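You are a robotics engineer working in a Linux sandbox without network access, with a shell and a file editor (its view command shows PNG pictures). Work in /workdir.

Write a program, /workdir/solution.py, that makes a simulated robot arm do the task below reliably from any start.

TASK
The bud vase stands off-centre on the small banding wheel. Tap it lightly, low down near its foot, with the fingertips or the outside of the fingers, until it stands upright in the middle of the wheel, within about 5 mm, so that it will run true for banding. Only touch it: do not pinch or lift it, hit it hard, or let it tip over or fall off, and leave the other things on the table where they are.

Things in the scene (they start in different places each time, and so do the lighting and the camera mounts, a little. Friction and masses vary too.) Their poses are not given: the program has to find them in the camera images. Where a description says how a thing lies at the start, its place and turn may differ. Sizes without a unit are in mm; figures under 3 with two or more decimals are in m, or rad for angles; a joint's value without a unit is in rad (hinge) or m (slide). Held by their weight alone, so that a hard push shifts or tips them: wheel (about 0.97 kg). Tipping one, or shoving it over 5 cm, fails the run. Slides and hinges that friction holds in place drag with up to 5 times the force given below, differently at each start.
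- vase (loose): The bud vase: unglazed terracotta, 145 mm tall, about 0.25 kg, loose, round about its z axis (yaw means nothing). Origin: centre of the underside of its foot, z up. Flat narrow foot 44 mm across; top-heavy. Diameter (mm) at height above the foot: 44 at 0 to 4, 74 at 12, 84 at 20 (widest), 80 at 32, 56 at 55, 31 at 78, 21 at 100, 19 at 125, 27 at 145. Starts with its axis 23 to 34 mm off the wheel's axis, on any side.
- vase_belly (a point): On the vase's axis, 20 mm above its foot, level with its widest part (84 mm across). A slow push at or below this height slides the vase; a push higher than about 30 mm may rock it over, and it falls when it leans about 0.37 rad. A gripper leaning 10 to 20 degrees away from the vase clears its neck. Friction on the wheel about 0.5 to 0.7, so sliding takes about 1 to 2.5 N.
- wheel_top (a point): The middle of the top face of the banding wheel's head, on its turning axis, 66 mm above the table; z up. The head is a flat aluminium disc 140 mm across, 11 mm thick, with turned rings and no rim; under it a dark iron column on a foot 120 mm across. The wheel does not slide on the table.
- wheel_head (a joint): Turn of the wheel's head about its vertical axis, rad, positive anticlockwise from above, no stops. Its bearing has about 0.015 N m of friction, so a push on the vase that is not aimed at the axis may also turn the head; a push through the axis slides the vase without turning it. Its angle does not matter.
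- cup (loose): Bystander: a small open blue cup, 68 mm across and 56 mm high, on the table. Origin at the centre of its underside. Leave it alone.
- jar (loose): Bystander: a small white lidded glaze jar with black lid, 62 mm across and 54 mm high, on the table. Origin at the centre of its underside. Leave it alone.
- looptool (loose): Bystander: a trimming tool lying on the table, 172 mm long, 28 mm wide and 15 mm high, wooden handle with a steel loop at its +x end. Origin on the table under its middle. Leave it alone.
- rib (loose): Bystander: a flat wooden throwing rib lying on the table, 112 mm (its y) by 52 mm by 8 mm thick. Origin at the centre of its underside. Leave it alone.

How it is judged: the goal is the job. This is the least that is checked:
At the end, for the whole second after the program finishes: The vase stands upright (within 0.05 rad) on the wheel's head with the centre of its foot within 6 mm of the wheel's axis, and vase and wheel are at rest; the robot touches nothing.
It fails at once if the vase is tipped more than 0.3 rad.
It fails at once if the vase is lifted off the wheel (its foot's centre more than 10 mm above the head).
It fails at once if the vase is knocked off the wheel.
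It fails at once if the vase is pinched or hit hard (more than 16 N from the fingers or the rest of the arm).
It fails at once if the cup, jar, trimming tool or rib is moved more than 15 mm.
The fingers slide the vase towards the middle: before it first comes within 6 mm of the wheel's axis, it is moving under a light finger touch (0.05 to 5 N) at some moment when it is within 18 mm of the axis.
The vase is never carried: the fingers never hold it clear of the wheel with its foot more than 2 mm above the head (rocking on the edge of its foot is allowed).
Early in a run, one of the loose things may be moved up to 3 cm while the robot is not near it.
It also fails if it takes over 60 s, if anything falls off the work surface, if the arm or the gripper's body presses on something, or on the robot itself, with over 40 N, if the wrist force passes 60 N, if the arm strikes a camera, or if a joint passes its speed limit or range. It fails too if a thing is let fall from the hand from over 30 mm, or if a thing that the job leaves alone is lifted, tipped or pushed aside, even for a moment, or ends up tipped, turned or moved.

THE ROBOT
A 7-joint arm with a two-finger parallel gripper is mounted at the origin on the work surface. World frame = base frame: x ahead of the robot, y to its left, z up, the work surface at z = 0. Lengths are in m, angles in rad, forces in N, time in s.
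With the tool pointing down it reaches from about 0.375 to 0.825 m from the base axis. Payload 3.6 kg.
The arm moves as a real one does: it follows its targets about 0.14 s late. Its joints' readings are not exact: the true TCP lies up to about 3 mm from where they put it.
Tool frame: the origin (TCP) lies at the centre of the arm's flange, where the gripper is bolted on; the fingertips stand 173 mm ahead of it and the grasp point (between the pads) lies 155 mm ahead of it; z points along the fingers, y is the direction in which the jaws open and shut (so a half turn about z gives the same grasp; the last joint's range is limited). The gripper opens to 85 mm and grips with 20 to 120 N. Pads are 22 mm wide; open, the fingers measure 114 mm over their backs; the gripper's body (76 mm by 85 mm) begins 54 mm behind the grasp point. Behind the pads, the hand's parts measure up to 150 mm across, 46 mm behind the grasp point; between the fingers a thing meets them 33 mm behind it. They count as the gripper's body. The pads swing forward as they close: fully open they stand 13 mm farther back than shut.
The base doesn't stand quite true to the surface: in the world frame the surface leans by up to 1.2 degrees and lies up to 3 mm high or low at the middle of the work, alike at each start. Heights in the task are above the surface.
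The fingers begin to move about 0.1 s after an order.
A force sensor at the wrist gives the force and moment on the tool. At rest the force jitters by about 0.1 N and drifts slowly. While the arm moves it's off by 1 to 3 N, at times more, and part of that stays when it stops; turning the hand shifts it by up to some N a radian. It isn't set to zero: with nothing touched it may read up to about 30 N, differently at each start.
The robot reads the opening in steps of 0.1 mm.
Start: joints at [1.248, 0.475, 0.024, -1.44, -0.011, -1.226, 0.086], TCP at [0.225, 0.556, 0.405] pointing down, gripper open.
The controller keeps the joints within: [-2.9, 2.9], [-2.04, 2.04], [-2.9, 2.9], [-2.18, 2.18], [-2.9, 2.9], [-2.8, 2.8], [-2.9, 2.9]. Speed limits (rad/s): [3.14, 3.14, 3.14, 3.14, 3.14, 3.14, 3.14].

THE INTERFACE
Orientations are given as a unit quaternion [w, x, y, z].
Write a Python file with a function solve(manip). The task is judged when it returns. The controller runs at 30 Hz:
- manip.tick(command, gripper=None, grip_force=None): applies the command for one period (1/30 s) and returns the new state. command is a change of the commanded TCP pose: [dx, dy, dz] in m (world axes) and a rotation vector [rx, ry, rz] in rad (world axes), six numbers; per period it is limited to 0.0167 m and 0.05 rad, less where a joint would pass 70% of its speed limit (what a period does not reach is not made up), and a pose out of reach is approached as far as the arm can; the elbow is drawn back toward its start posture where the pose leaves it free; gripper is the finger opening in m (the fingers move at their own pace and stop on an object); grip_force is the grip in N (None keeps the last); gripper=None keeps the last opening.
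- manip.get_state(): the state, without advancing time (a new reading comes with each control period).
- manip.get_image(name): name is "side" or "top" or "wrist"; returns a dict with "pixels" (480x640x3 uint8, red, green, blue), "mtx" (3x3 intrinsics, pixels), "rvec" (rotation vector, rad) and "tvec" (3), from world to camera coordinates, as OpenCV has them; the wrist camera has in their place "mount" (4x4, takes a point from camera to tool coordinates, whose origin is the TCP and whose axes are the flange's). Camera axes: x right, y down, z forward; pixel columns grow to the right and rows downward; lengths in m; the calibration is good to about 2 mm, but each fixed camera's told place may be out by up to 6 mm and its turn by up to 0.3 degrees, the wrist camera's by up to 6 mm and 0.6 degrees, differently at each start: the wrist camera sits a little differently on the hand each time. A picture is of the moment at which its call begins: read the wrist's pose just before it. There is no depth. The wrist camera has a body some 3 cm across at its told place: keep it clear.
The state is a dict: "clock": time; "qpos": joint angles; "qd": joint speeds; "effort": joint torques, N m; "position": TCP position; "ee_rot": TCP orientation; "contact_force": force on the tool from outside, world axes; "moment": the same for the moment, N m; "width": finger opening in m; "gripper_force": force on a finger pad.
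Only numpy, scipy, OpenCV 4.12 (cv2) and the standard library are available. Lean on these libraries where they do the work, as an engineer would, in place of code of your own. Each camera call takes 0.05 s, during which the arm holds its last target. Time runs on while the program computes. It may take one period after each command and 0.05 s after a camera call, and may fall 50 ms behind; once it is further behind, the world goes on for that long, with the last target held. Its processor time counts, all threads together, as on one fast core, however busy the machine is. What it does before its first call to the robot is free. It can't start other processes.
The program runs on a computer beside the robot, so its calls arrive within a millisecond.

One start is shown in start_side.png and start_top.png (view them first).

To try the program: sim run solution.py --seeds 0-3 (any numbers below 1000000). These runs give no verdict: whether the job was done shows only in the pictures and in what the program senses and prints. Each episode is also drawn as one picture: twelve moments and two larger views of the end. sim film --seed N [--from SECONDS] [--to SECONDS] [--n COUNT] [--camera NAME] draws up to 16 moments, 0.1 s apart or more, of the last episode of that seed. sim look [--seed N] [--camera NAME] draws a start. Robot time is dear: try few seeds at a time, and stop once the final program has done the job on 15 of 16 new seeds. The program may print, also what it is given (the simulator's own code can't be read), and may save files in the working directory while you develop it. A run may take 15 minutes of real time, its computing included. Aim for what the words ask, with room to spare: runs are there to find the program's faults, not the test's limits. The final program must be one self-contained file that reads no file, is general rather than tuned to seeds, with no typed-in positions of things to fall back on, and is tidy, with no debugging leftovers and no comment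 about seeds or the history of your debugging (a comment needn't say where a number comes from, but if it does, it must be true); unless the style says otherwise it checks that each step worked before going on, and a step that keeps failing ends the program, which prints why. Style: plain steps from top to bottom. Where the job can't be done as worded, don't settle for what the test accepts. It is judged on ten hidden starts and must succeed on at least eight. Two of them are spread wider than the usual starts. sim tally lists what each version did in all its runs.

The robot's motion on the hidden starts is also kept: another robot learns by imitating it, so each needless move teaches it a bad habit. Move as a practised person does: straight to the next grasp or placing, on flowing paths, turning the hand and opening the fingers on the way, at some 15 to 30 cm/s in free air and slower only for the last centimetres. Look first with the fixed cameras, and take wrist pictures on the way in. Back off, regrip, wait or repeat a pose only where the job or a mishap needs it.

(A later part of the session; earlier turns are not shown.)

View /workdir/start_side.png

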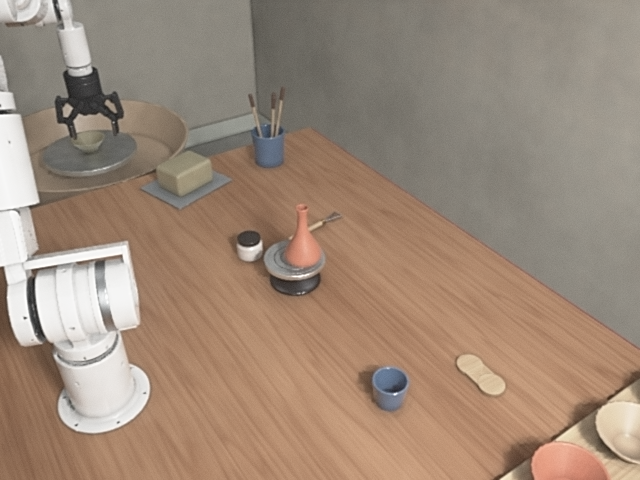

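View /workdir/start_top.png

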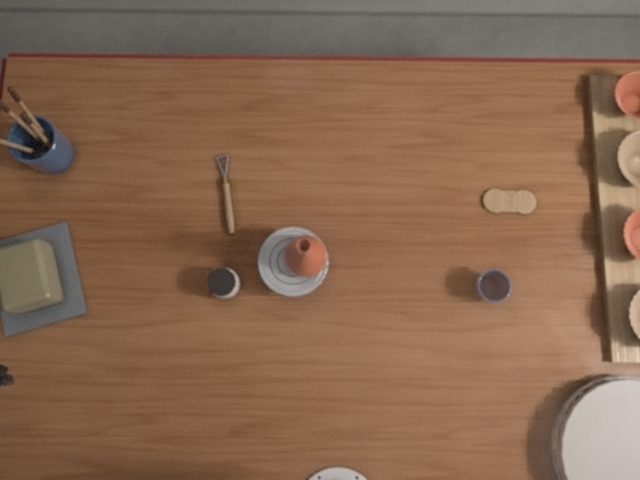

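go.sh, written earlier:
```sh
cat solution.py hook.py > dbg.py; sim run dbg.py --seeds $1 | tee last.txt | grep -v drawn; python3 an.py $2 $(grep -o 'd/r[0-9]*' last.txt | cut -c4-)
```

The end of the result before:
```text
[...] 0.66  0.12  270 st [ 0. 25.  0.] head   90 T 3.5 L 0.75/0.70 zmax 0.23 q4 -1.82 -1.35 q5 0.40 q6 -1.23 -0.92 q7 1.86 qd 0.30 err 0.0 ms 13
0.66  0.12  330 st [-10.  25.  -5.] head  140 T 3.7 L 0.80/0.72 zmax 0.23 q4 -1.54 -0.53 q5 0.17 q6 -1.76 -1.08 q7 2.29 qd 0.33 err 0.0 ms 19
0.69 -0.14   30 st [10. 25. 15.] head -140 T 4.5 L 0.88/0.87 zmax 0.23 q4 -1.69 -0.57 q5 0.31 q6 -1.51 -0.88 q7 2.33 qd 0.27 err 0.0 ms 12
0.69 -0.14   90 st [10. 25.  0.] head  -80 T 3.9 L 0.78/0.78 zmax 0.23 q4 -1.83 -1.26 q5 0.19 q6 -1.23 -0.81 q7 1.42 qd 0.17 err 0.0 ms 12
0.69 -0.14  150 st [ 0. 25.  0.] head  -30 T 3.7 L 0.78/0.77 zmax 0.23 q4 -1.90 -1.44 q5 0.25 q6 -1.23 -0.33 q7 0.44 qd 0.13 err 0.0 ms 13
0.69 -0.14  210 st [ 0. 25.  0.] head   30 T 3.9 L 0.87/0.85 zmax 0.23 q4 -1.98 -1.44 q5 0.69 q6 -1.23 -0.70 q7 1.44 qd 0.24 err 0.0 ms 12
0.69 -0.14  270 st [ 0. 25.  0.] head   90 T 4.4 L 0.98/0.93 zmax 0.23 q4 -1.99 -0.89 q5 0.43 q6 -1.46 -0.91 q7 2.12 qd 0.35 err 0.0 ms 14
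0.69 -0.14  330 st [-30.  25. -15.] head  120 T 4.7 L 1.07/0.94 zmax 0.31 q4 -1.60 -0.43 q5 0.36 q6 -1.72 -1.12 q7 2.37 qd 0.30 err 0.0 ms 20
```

```bash
cd /workdir; bash go.sh 99,70 v | cut -c1-170; cp pics/w.png pics/w1.png
mk(){ cat solution.py > f.py; cat >> f.py <<E

_m0=measure;_w0=withdraw;_N=dict(n=0,w=0)
def withdraw(*a):
    _N['w']+=1;return _w0(*a)
def measure(v,g,*a,**k):
    f=_m0(v,g,*a,**k);_N['n']+=1
    if f is None: return f
    top=v.place[2]>1;o=f[3:]-f[:2];side=np.array([-o[1],o[0]])/np.linalg.norm(o)
    $1
    return f
E
cat hook.py >> f.py; sim run f.py --seeds $2 | tee last.txt;  python3 an.py v $(grep -o 'd/r[0-9]*' last.txt | cut -c4-) | cut -c1-600; }
mk "if _N['n']<=2: f=f+np.r_[0,0,0,.028*side-.3*o]" 85
mk "if top: f=f+np.r_[0,0,0,-.028*side-.3*o]" 10
mk "if not top and _N['w']==0: _N.setdefault('s',side);f=f+np.r_[.004*_N['s']*min(1.7,_N['n']/4),0,0,0]" 22
```

View /workdir/pics/w1.png

```text
seed 99: ran (8.8 s)
  peaks (forces smoothed over 0.04 s; joint_speed as a share of its limit): {'wrist_N': 1.41, 'joint_speed': 0.29}
  printed:
    The vase stands 2.8 mm from the wheel's axis.
    d/r9554.pkl [('plan', 0, [10.0, 30.0, 50.0]), ('push', 4.6, [10.0, 30.0, 50.0])] t 7.3
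seed 70: ran (7.62 s)
  peaks (forces smoothed over 0.04 s; joint_speed as a share of its limit): {'wrist_N': 1.94, 'joint_speed': 0.37}
  printed:
    The vase stands 0.6 mm from the wheel's axis.
    d/r8908.pkl [('plan', 0, [0.0, 25.0, -55.0]), ('push', 3.3, [0.0, 25.0, -55.0])] t 6.2
2 run
import 0.6191544532775879 541
===== 9554
q range [-0.5, -0.07, -0.69, -2.04, -0.01, -1.56, -1.92] [1.25, 0.75, 0.03, -1.44, 1.22, -1.09, 0.09] bearing -8 ev [('plan', 0), ('push', 4.62), ('pushed', 6.45)] maxdt 
 0.00 top wheel [467.9 -85.3  66. ] off [-28.4   0. ] tip-stance [-249.9  598.2  143.2] F [-0.4 -2.1  0.1]
 0.97 top wheel [468.  -85.4  66. ] off [-28.6   0.1] tip-stance [-209.6  489.3  178.7] F [ 0.3 -2.3  0.2]
 1.85 top wheel [467.9 -85.4  66. ] off [-28.6   0.1] tip-stance [-148.8  316.9  208.2] F [-0.3 -1.8 -0.1]
 2.77 top wheel [467.9 -85.2  66. ] off [-28.3  -0.2] tip-stance [-104.3  189.6  208.4] F [-0.6 -0.2 -0.1]
 3.98 wr  wheel [469.4 -90.2  63.7] off [-28.6   1.5] tip-stance [-28.8   3.4  98.7] F [-0.3 -0.4  0.2]
 4.40 wr  wheel [468.8 -90.5  64.3] off [-28.2   2.2] tip-stance [-16.7  -2.8  29.2] F [ 0.3 -0.1 -0.3]
 4.78 wr  wheel [469.9 -92.8  64.9] off [-29.4   4. ] tip-stance [-9.8  6.1  2.2] F [-0.2 -0.2  0.3]
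 5.00 wr  wheel [470.1 -93.5  64.9] off [-29.9   4.7] tip-stance [-4.7  6.9 -0.6] F [-0.2 -0.5  0.9]
 5.22 wr  wheel [469.5 -90.2  63.7] off [-28.3   1.9] tip-stance [-0.5  7.2 -0.8] F [-0.2  0.   0.4]
 5.43 wr  wheel [469.6 -90.   63.6] off [-23.4   1.2] tip-stance [0.  7.  0.4] F [-0.7  0.2  0.1]
 5.65 wr  wheel [469.5 -90.   63.7] off [-19.7   1. ] tip-stance [0.4 8.  0.4] F [-1.1  0.3 -0.8]
 5.87 wr  wheel [469.3 -89.9  63.9] off [-13.7  -0. ] tip-stance [0.6 8.6 0.5] F [-0.3  0.   0.4]
 6.08 wr  wheel [469.3 -89.8  64. ] off [-8.2 -1.1] tip-stance [0.5 8.8 0.5] F [-0.5 -0.   0.2]
 6.30 wr  wheel [468.9 -89.9  64.6] off [-3.3 -1.9] tip-stance [ 0.8  9.4 -0.1] F [-0.3 -0.   0.2]
 7.35 wr  wheel [469.5 -89.8  63.8] off [-0.7 -2.7] tip-stance [-20.3   9.2  39.3] F [-0.1 -0.1  0.7]
end top [-1.2 -4.6]
end side None
speed [0, 1, 3, 7, 10, 13, 15, 18, 21, 24, 27, 26, 26, 25, 26, 23, 22, 21, 20, 19, 19, 19, 20, 17, 16, 16, 13, 14, 14, 15, 15, 15, 15, 15, 16, 15, 15, 15, 17, 17, 15, 15,
===== 8908
q range [1.0, 0.39, -0.69, -2.1, -0.5, -1.23, 0.09] [1.57, 0.98, 0.03, -1.44, -0.01, -0.83, 1.43] bearing -15 ev [('plan', 0), ('push', 3.32), ('pushed', 5.22)] maxdt 0.0
 0.00 top wheel [485.7 -56.   66. ] off [-29.2  -0. ] tip-stance [-332.3  526.6  143.4] F [-1.7  2.  -0.5]
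 0.97 top wheel [485.7 -55.8  66. ] off [-29.1  -0.2] tip-stance [-270.7  441.1  123.8] F [-2.7  0.4  0.1]
 1.85 top wheel [485.6 -55.8  66. ] off [-29.1  -0.1] tip-stance [-153.3  262.1   79.8] F [ 0.   1.5 -1. ]
 2.23 wr  wheel [487.8 -62.4  65.3] off [-29.1  -1.2] tip-stance [-107.9  183.3   60.1] F [0.6 0.2 1.3]
 2.65 wr  wheel [488.1 -61.5  66.8] off [-30.   -0.5] tip-stance [-57.4  81.1  32.4] F [-1.4  0.2  0.2]
 3.07 wr  wheel [488.1 -61.8  66.9] off [-30.1  -0.3] tip-stance [-27.   16.9  12.9] F [0.  0.5 0.6]
 3.48 wr  wheel [488.4 -61.8  66.9] off [-30.4  -0.3] tip-stance [-11.3  -4.    3.2] F [-0.3  0.   0.6]
 3.70 wr  wheel [488.3 -62.   66.7] off [-30.4  -0.2] tip-stance [-4.9 -2.3  1.9] F [-0.4 -0.2  0.6]
 3.92 wr  wheel [488.2 -62.   66.8] off [-30.4  -0.1] tip-stance [ 0.3 -1.2  0.5] F [-1.3  0.1  1.1]
 4.13 wr  wheel [488.  -62.1  66.6] off [-25.1   0.2] tip-stance [ 0.1 -0.8  0. ] F [-1.5 -0.7  1.5]
 4.35 wr  wheel [487.6 -62.9  66.1] off [-19.9   0.9] tip-stance [ 0.  -0.3  0.4] F [-1.5  0.1  1.6]
 4.57 wr  wheel [487.4 -63.   66. ] off [-14.7   1.1] tip-stance [-0.  -0.2  0.3] F [-1.7 -0.3  1.4]
 4.78 wr  wheel [487.5 -62.8  65.9] off [-9.8  0.9] tip-stance [-0.  -0.2  0.2] F [-1.  -0.2  1.7]
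 5.00 wr  wheel [487.3 -62.5  66. ] off [-4.7  0.7] tip-stance [-0.  -0.5  0. ] F [-1.3  0.   1.3]
 5.22 wr  wheel [487.2 -62.3  66.2] off [-1.   0.7] tip-stance [-0.  -1.2 -0.2] F [-1.5  0.   1.8]
 6.17 wr  wheel [487.6 -62.7  65.5] off [-0.   0.6] tip-stance [-21.1  -0.8  39.4] F [-0.5 -0.   0.4]
end top [0.5 0.5]
end side [-0.1  0.6]
speed [0, 2, 4, 7, 9, 11, 14, 16, 19, 21, 23, 23, 22, 21, 25, 26, 25, 25, 25, 25, 25, 25, 25, 26, 26, 28, 25, 24, 28, 27, 28, 28, 28, 28, 27, 25, 20, 17, 16, 15, 14, 13, 
seed 85: ran (8.8 s)
  peaks (forces smoothed over 0.04 s; joint_speed as a share of its limit): {'wrist_N': 3.15, 'joint_speed': 0.36}
  printed:
    The vase stands 0.8 mm from the wheel's axis.
    d/r2089.pkl [('plan', 0, [10.0, 25.0, 0.0]), ('plan', 1.9, [30.0, 10.0, -40.0]), ('push', 4.4, [30.0, 10.0, -40.0])] t 7.3
seed 85 drawn, picture: /workdir/pics/film_24_85.png
1 run
import 0.6347591876983643 541
===== 2089
q range [-0.1, 0.45, -0.45, -1.57, -0.01, -1.85, 0.09] [1.29, 1.14, 0.23, -0.68, 0.5, -1.02, 2.68] bearing -178 ev [('plan', 0), ('plan', 1.85), ('push', 4.43), ('pushed', 6.45)] maxdt 0.083
 0.00 top wheel [568.1  98.8  66. ] off [-22.3 -28.1] tip-stance [ 406.7 -441.4  147.1] F [-1.6 -7.   0.5]
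 0.97 top wheel [568.2  98.9  66. ] off [-22.3 -28.1] tip-stance [ 346.9 -399.6  136.9] F [-3.9 -6.6  0.1]
 1.85 top wheel [568.1  99.   66. ] off [-32.   0.] tip-stance [ 244.8 -338.2  110. ] F [-5.3 -4.5  0.9]
 3.10 wr  wheel [572.   98.7  59.9] off [-31.8   1.1] tip-stance [  86.4 -138.5   86.4] F [-3.3 -0.1  0.5]
 3.48 wr  None [572.   98.7  59.9 578.  112.7]
 3.87 wr  wheel [570.2 100.7  59.2] off [-32.1   0. ] tip-stance [ -2.1 -16.7  49.6] F [-1.5  1.3 -0.7]
 4.28 wr  wheel [568.9 102.1  58.8] off [-32.6  -1. ] tip-stance [-21.9  11.1  17.5] F [-0.6 -0.2 -0.3]
 4.60 wr  wheel [569.  101.9  59.8] off [-32.2  -0.7] tip-stance [-11.8  -1.2  -2.9] F [-0.3  0.8 -1.3]
 4.82 wr  wheel [569.2 101.6  60.1] off [-32.2  -0.9] tip-stance [-6.2 -4.2 -2.1] F [-0.2  0.4 -0.3]
 5.03 wr  wheel [569.3 101.7  60. ] off [-32.   -0.7] tip-stance [-1.2 -4.2 -0.4] F [-0.3  0.4 -0.9]
 5.25 wr  wheel [569.5 102.   60.1] off [-27.6   0.2] tip-stance [-0.5 -3.  -0.3] F [-1.4  0.4 -1.1]
 5.47 wr  wheel [569.6 102.   60.4] off [-22.6   0.7] tip-stance [-0.4 -2.3 -0.4] F [-1.6  0.5 -0.7]
 5.68 wr  wheel [569.3 102.1  60.1] off [-17.7   0.8] tip-stance [-0.5 -1.7 -0. ] F [-1.   0.8 -1.5]
 5.90 wr  wheel [569.4 102.1  60.1] off [-12.5   0.8] tip-stance [-0.6 -1.4  0.1] F [-1.1  0.4 -1. ]
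 6.12 wr  wheel [569.6 102.2  60.3] off [-7.4  0.9] tip-stance [-0.7 -1.3 -0.1] F [-1.4  0.4 -0.8]
 6.33 wr  wheel [569.6 102.2  60.1] off [-3.1  0.8] tip-stance [-0.7 -1.   0.1] F [-1.7  0.3 -0.9]
 7.35 wr  wheel [569.6 102.1  59.5] off [-0.4  0.7] tip-stance [-20.9   0.2  38.2] F [-0.4  0.1 -0.4]
end top None
end side [0.8 2.1]
speed [0, 1, 3, 5, 6, 7, 9, 10, 13, 15, 15, 16, 16, 13, 14, 15, 18, 19, 17, 17, 18, 18, 17, 16, 17, 18, 16, 14, 18, 19, 23, 23, 23, 23, 23, 23, 23, 23, 23, 22, 22, 22, 22, 22, 23, 17, 18, 24, 24, 19, 15, 16, 19, 21, 9, 11, 10, 10, 9, 9, 9, 8, 5, 2, 3, 3, 2, 3, 2, 2, 3, 2, 3, 2, 2, 3, 2, 3, 2, 2, 2, 2, 2, 1, 1, 0, 2, 8, 8, 9, 9, 7, 5, 4, 5, 5, 3]
seed 10: ran (8.7 s)
  peaks (forces smoothed over 0.04 s; joint_speed as a share of its limit): {'wrist_N': 1.93, 'joint_speed': 0.61}
  printed:
    The vase stands 1.8 mm from the wheel's axis.
    d/r3311.pkl [('plan', 0, [0.0, 20.0, -5.0]), ('plan', 2.7, [0.0, 25.0, 0.0]), ('push', 4.5, [0.0, 25.0, 0.0])] t 7.2
seed 10 drawn, picture: /workdir/pics/film_25_10.png
1 run
import 0.6254012584686279 541
===== 3311
q range [-0.55, 0.14, -0.53, -2.02, -0.02, -1.23, -1.56] [1.25, 0.57, 0.13, -1.44, 0.55, -0.62, 0.23] bearing 40 ev [('plan', 0), ('plan', 2.67), ('push', 4.52), ('pushed', 6.35)] maxdt 0.083
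 0.00 top wheel [ 618.5 -141.    66. ] off [-19.4  27.7] tip-stance [217.7 761.8 149.4] F [ 0.2 -0.6 -0.7]
 0.97 top wheel [ 618.6 -141.1   66. ] off [-19.2  27.8] tip-stance [183.9 646.8 154.9] F [ 1.2 -0.5 -1.1]
 1.85 top wheel [ 618.5 -141.1   66. ] off [-19.4  27.7] tip-stance [115.6 420.7 144.6] F [ 0.9 -0.2 -0.3]
 2.67 wr  wheel [ 623.9 -140.4   64.7] off [-28.4  -0. ] tip-stance [ 57.7 245.3 115.5] F [ 1.5  0.2 -1.7]
 3.08 wr  wheel [ 623.3 -141.5   64.7] off [-28.2   0.3] tip-stance [ 34.1 167.3  89.2] F [ 1.9 -1.4 -1.1]
 3.50 wr  wheel [ 622.4 -140.9   63.3] off [-28.2   0.1] tip-stance [ 15.7 116.8  86.1] F [ 1.9  0.4 -0.5]
 3.88 wr  wheel [ 621.1 -140.6   62.8] off [-27.7   0.2] tip-stance [-9.8 52.7 70.7] F [ 0.7 -0.4  0.4]
 4.27 wr  wheel [ 620.7 -140.1   62.9] off [-28.   -0.1] tip-stance [-21.9   8.2  31.3] F [ 1.2  0.2 -0.3]
 4.68 wr  wheel [ 620.6 -140.2   63. ] off [-27.9  -0.3] tip-stance [-6.6  1.8  5.2] F [ 0.6 -0.1 -0.7]
 4.90 wr  wheel [ 620.6 -140.2   63.1] off [-28.1  -0.3] tip-stance [-1.4  0.8  2.2] F [ 0.5  0.2 -0.3]
 5.12 wr  wheel [ 620.6 -140.3   63.1] off [-24.6  -0.1] tip-stance [-0.4  0.3  0.9] F [-0.2 -0.2 -0.5]
 5.33 wr  wheel [ 620.7 -140.3   63. ] off [-20.1   0.1] tip-stance [-0.3  0.2  0.4] F [ 0.1 -0.6 -0.1]
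 5.55 wr  wheel [ 620.6 -140.4   63.1] off [-15.6   0.2] tip-stance [-0.3  0.   0.2] F [ 0.1 -0.1 -0.4]
 5.77 wr  wheel [ 620.5 -140.5   63. ] off [-11.4   0.3] tip-stance [-0.3 -0.3  0.1] F [ 0.2  0.1 -0.2]
 5.98 wr  wheel [ 620.5 -140.6   63.1] off [-7.   0.5] tip-stance [-0.3 -0.3 -0.1] F [ 0.5  0.  -0.1]
 6.20 wr  wheel [ 620.6 -140.6   63. ] off [-2.6  0.8] tip-stance [-0.3  0.  -0. ] F [-0.1 -0.3 -0.6]
 7.25 wr  wheel [ 620.7 -140.4   62.7] off [1.6 0.7] tip-stance [-21.2  -0.1  39.1] F [ 1.  -0.5 -0.4]
end top [1.2 0.6]
end side [-5.9  0.6]
speed [0, 1, 3, 6, 10, 12, 15, 18, 20, 23, 26, 27, 27, 26, 28, 27, 26, 27, 27, 27, 27, 27, 27, 26, 26, 27, 26, 26, 27, 27, 27, 27, 27, 27, 27, 27, 27, 26, 19, 17, 17, 17, 16, 14, 10, 10, 12, 15, 23, 13, 13, 22, 22, 19, 15, 14, 14, 13, 9, 9, 8, 6, 5, 3, 2, 3, 2, 2, 2, 2, 2, 2, 2, 2, 2, 2, 2, 2, 2, 2, 2, 1, 1, 1, 1, 1, 6, 10, 13, 14, 8, 8, 6, 5, 3, 1]
seed 22: ran (13.85 s)
  peaks (forces smoothed over 0.04 s; joint_speed as a share of its limit): {'wrist_N': 2.75, 'joint_speed': 0.69}
  printed:
    The vase stands 5.1 mm from the wheel's axis.
    The vase stands 0.4 mm from the wheel's axis.
    d/r5691.pkl [('plan', 0, [10.0, 25.0, 0.0]), ('plan', 3.6, [0.0, 25.0, 0.0]), ('push', 5.0, [0.0, 25.0, 0.0]), ('plan', 7.8, [0.0, 15.0, 20.0]), ('push', 10.8, [0.0, 15.0, 20.0])] t 12.4
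seed 22 drawn, picture: /workdir/pics/film_26_22.png
1 run
import 0.6384637355804443 541
===== 5691
q range [-0.34, 0.12, -0.59, -2.1, -0.18, -1.33, -0.65] [1.34, 0.89, 0.13, -1.29, 0.65, -0.54, 2.4] bearing -118 ev [('plan', 0), ('plan', 3.6), ('push', 5.0), ('pushed', 6.9), ('plan', 7.85), ('push', 10.75), ('pushed', 11.5)] maxdt 0.083
 0.00 top wheel [544.1 -40.4  66. ] off [-28.5  -5.7] tip-stance [-289.9 -563.5  149.4] F [ 1.9 -1.3  0.4]
 0.97 top wheel [544.1 -40.4  66. ] off [-28.4  -5.6] tip-stance [-248.9 -488.5  138.5] F [ 2.3 -1.8 -1. ]
 1.85 top wheel [544.2 -40.5  66. ] off [-28.5  -5.7] tip-stance [-167.2 -338.2  111.8] F [-0.6 -3.2  0. ]
 2.77 top wheel [544.2 -40.5  66. ] off [-28.9  -6. ] tip-stance [ -83.1 -153.5   67.6] F [ 0.5 -1.  -1. ]
 3.18 wr  wheel [541.9 -40.3  64.4] off [-30.4  -1.1] tip-stance [-43.6 -67.6  41.4] F [ 0.2 -1.4 -0.3]
 3.60 wr  wheel [539.9 -39.9  64.8] off [-30.5  -0. ] tip-stance [-23.7  -9.1  13.3] F [ 0.8 -0.1  0.8]
 4.02 wr  wheel [538.8 -39.6  64.6] off [-30.6   0.8] tip-stance [-13.5   4.8  11.1] F [ 0.1 -0.2 -0.2]
 4.43 wr  wheel [538.4 -39.4  64.4] off [-30.4   0.8] tip-stance [-25.4   4.4  53.1] F [ 0.4 -0.7  0. ]
 4.82 wr  wheel [538.4 -39.3  64.4] off [-30.4   0.9] tip-stance [-22.9   2.   22.5] F [-0.2 -1.1 -0.3]
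 5.17 wr  wheel [538.3 -39.3  64.2] off [-30.6   0.9] tip-stance [-10.    1.1   0.5] F [ 0.3 -0.8 -0.7]
 5.38 wr  wheel [538.2 -39.3  64.1] off [-30.6   0.9] tip-stance [-4.9  1.3 -0.5] F [ 0.3 -0.4  0.4]
 5.60 wr  wheel [538.2 -39.2  64. ] off [-30.3   0.9] tip-stance [-0.7  1.5  0.5] F [-0.5 -0.4  0.4]
 5.82 wr  wheel [538.2 -39.2  64. ] off [-25.3   1. ] tip-stance [-0.7  1.3  0.6] F [-0.1  0.   0.2]
 6.03 wr  wheel [538.1 -39.3  63.9] off [-20.3   1.2] tip-stance [-0.7  1.1  0.6] F [-0.6 -0.7  1. ]
 6.25 wr  wheel [538.1 -39.2  63.9] off [-15.5   1.5] tip-stance [-0.8  0.8  0.5] F [-1.3 -0.4  2.2]
 6.47 wr  wheel [538.  -39.2  63.8] off [-11.8   1.7] tip-stance [-0.8 -0.2  0.3] F [-1.1 -0.7  2.2]
 6.68 wr  wheel [538.  -39.2  63.8] off [-6.4  2.1] tip-stance [-0.9 -0.1  0.1] F [-0.8 -0.7  2.6]
 6.90 wr  wheel [537.9 -39.1  63.8] off [-0.7  2.5] tip-stance [-1.   1.   0.1] F [-0.6 -0.4  1.5]
 7.85 wr  wheel [544.4 -41.1  63.8] off [ 2.9 -4.2] tip-stance [-24.8  -0.3  38.7] F [ 0.7 -0.4  0.1]
 8.27 wr  wheel [544.3 -41.2  63.6] off [ 2.5 -4.2] tip-stance [-22.4  -0.   53.4] F [-0.1  0.2  0.3]
 8.68 wr  wheel [545.  -41.4  63. ] off [ 2.4 -4.5] tip-stance [-16.5 -26.2 103.9] F [-1.5 -1.2  1.1]
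 9.07 wr  wheel [546.3 -41.5  62.7] off [ 2.5 -4.6] tip-stance [ -4.5 -62.8 127.9] F [ 0.2 -0.9  0.4]
 9.45 wr  wheel [547.7 -41.   62.7] off [ 2.5 -4.6] tip-stance [ 11.9 -90.9 129.6] F [-0.7 -1.   1.2]
 9.83 wr  wheel [548.6 -40.1  63.1] off [ 2.6 -4.8] tip-stance [  32.8 -104.4  113.4] F [ 0.9 -1.8  1.3]
10.25 wr  wheel [548.7 -39.1  63.4] off [ 2.7 -4.8] tip-stance [ 59.6 -90.8  71.8] F [-1.  -2.2  0.9]
10.67 wr  wheel [548.  -38.6  62.7] off [ 2.3 -4.5] tip-stance [ 80.8 -64.   21.4] F [ 0.9 -2.4  0. ]
10.92 wr  wheel [547.8 -38.6  62.7] off [ 2.2 -4.3] tip-stance [ 76.5 -55.7   9.1] F [ 0.8 -2.  -0.1]
11.13 wr  wheel [547.7 -38.7  62.7] off [ 2.2 -4.3] tip-stance [ 72.3 -51.6   4.2] F [ 0.1 -1.9  0.3]
11.35 wr  wheel [547.7 -38.7  62.6] off [ 1.3 -2.2] tip-stance [ 72.1 -50.    2.2] F [ 0.9 -3.2  1.3]
12.40 wr  wheel [548.1 -38.7  62.6] off [0.3 0.2] tip-stance [ 86.1 -66.6  39.7] F [ 0.7 -2.1  0.7]
end top [1.2 0.3]
end side [1.3 1.1]
speed [0, 1, 3, 5, 7, 9, 11, 13, 15, 16, 18, 19, 19, 15, 17, 20, 22, 21, 20, 20, 20, 20, 20, 21, 19, 21, 19, 21, 25, 23, 22, 22, 23, 23, 23, 24, 24, 24, 28, 27, 23, 23, 21, 20, 16, 15, 15, 16, 16, 14, 5, 3, 3, 4, 10, 12, 13, 12, 9, 5, 2, 6, 11, 13, 13, 11, 7, 6, 6, 6, 2, 2, 3, 2, 2, 2, 2, 3, 2, 2, 2, 2, 2, 2, 2, 2, 4, 3, 2, 2, 1, 1, 1, 3, 10, 12, 11, 10, 8, 7, 5, 3, 2, 1, 1, 3, 5, 7, 9, 11, 14, 15, 15, 15, 14, 8, 12, 13, 11, 9, 6, 8, 9, 9, 8, 5, 7, 9, 9, 10, 11, 11, 13, 16, 20, 21, 14, 14, 12, 10, 8, 6, 5, 4, 3, 3, 2, 2, 2, 1, 1, 1, 1, 5, 10, 11, 11, 9, 8, 6, 5, 4, 2]
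```

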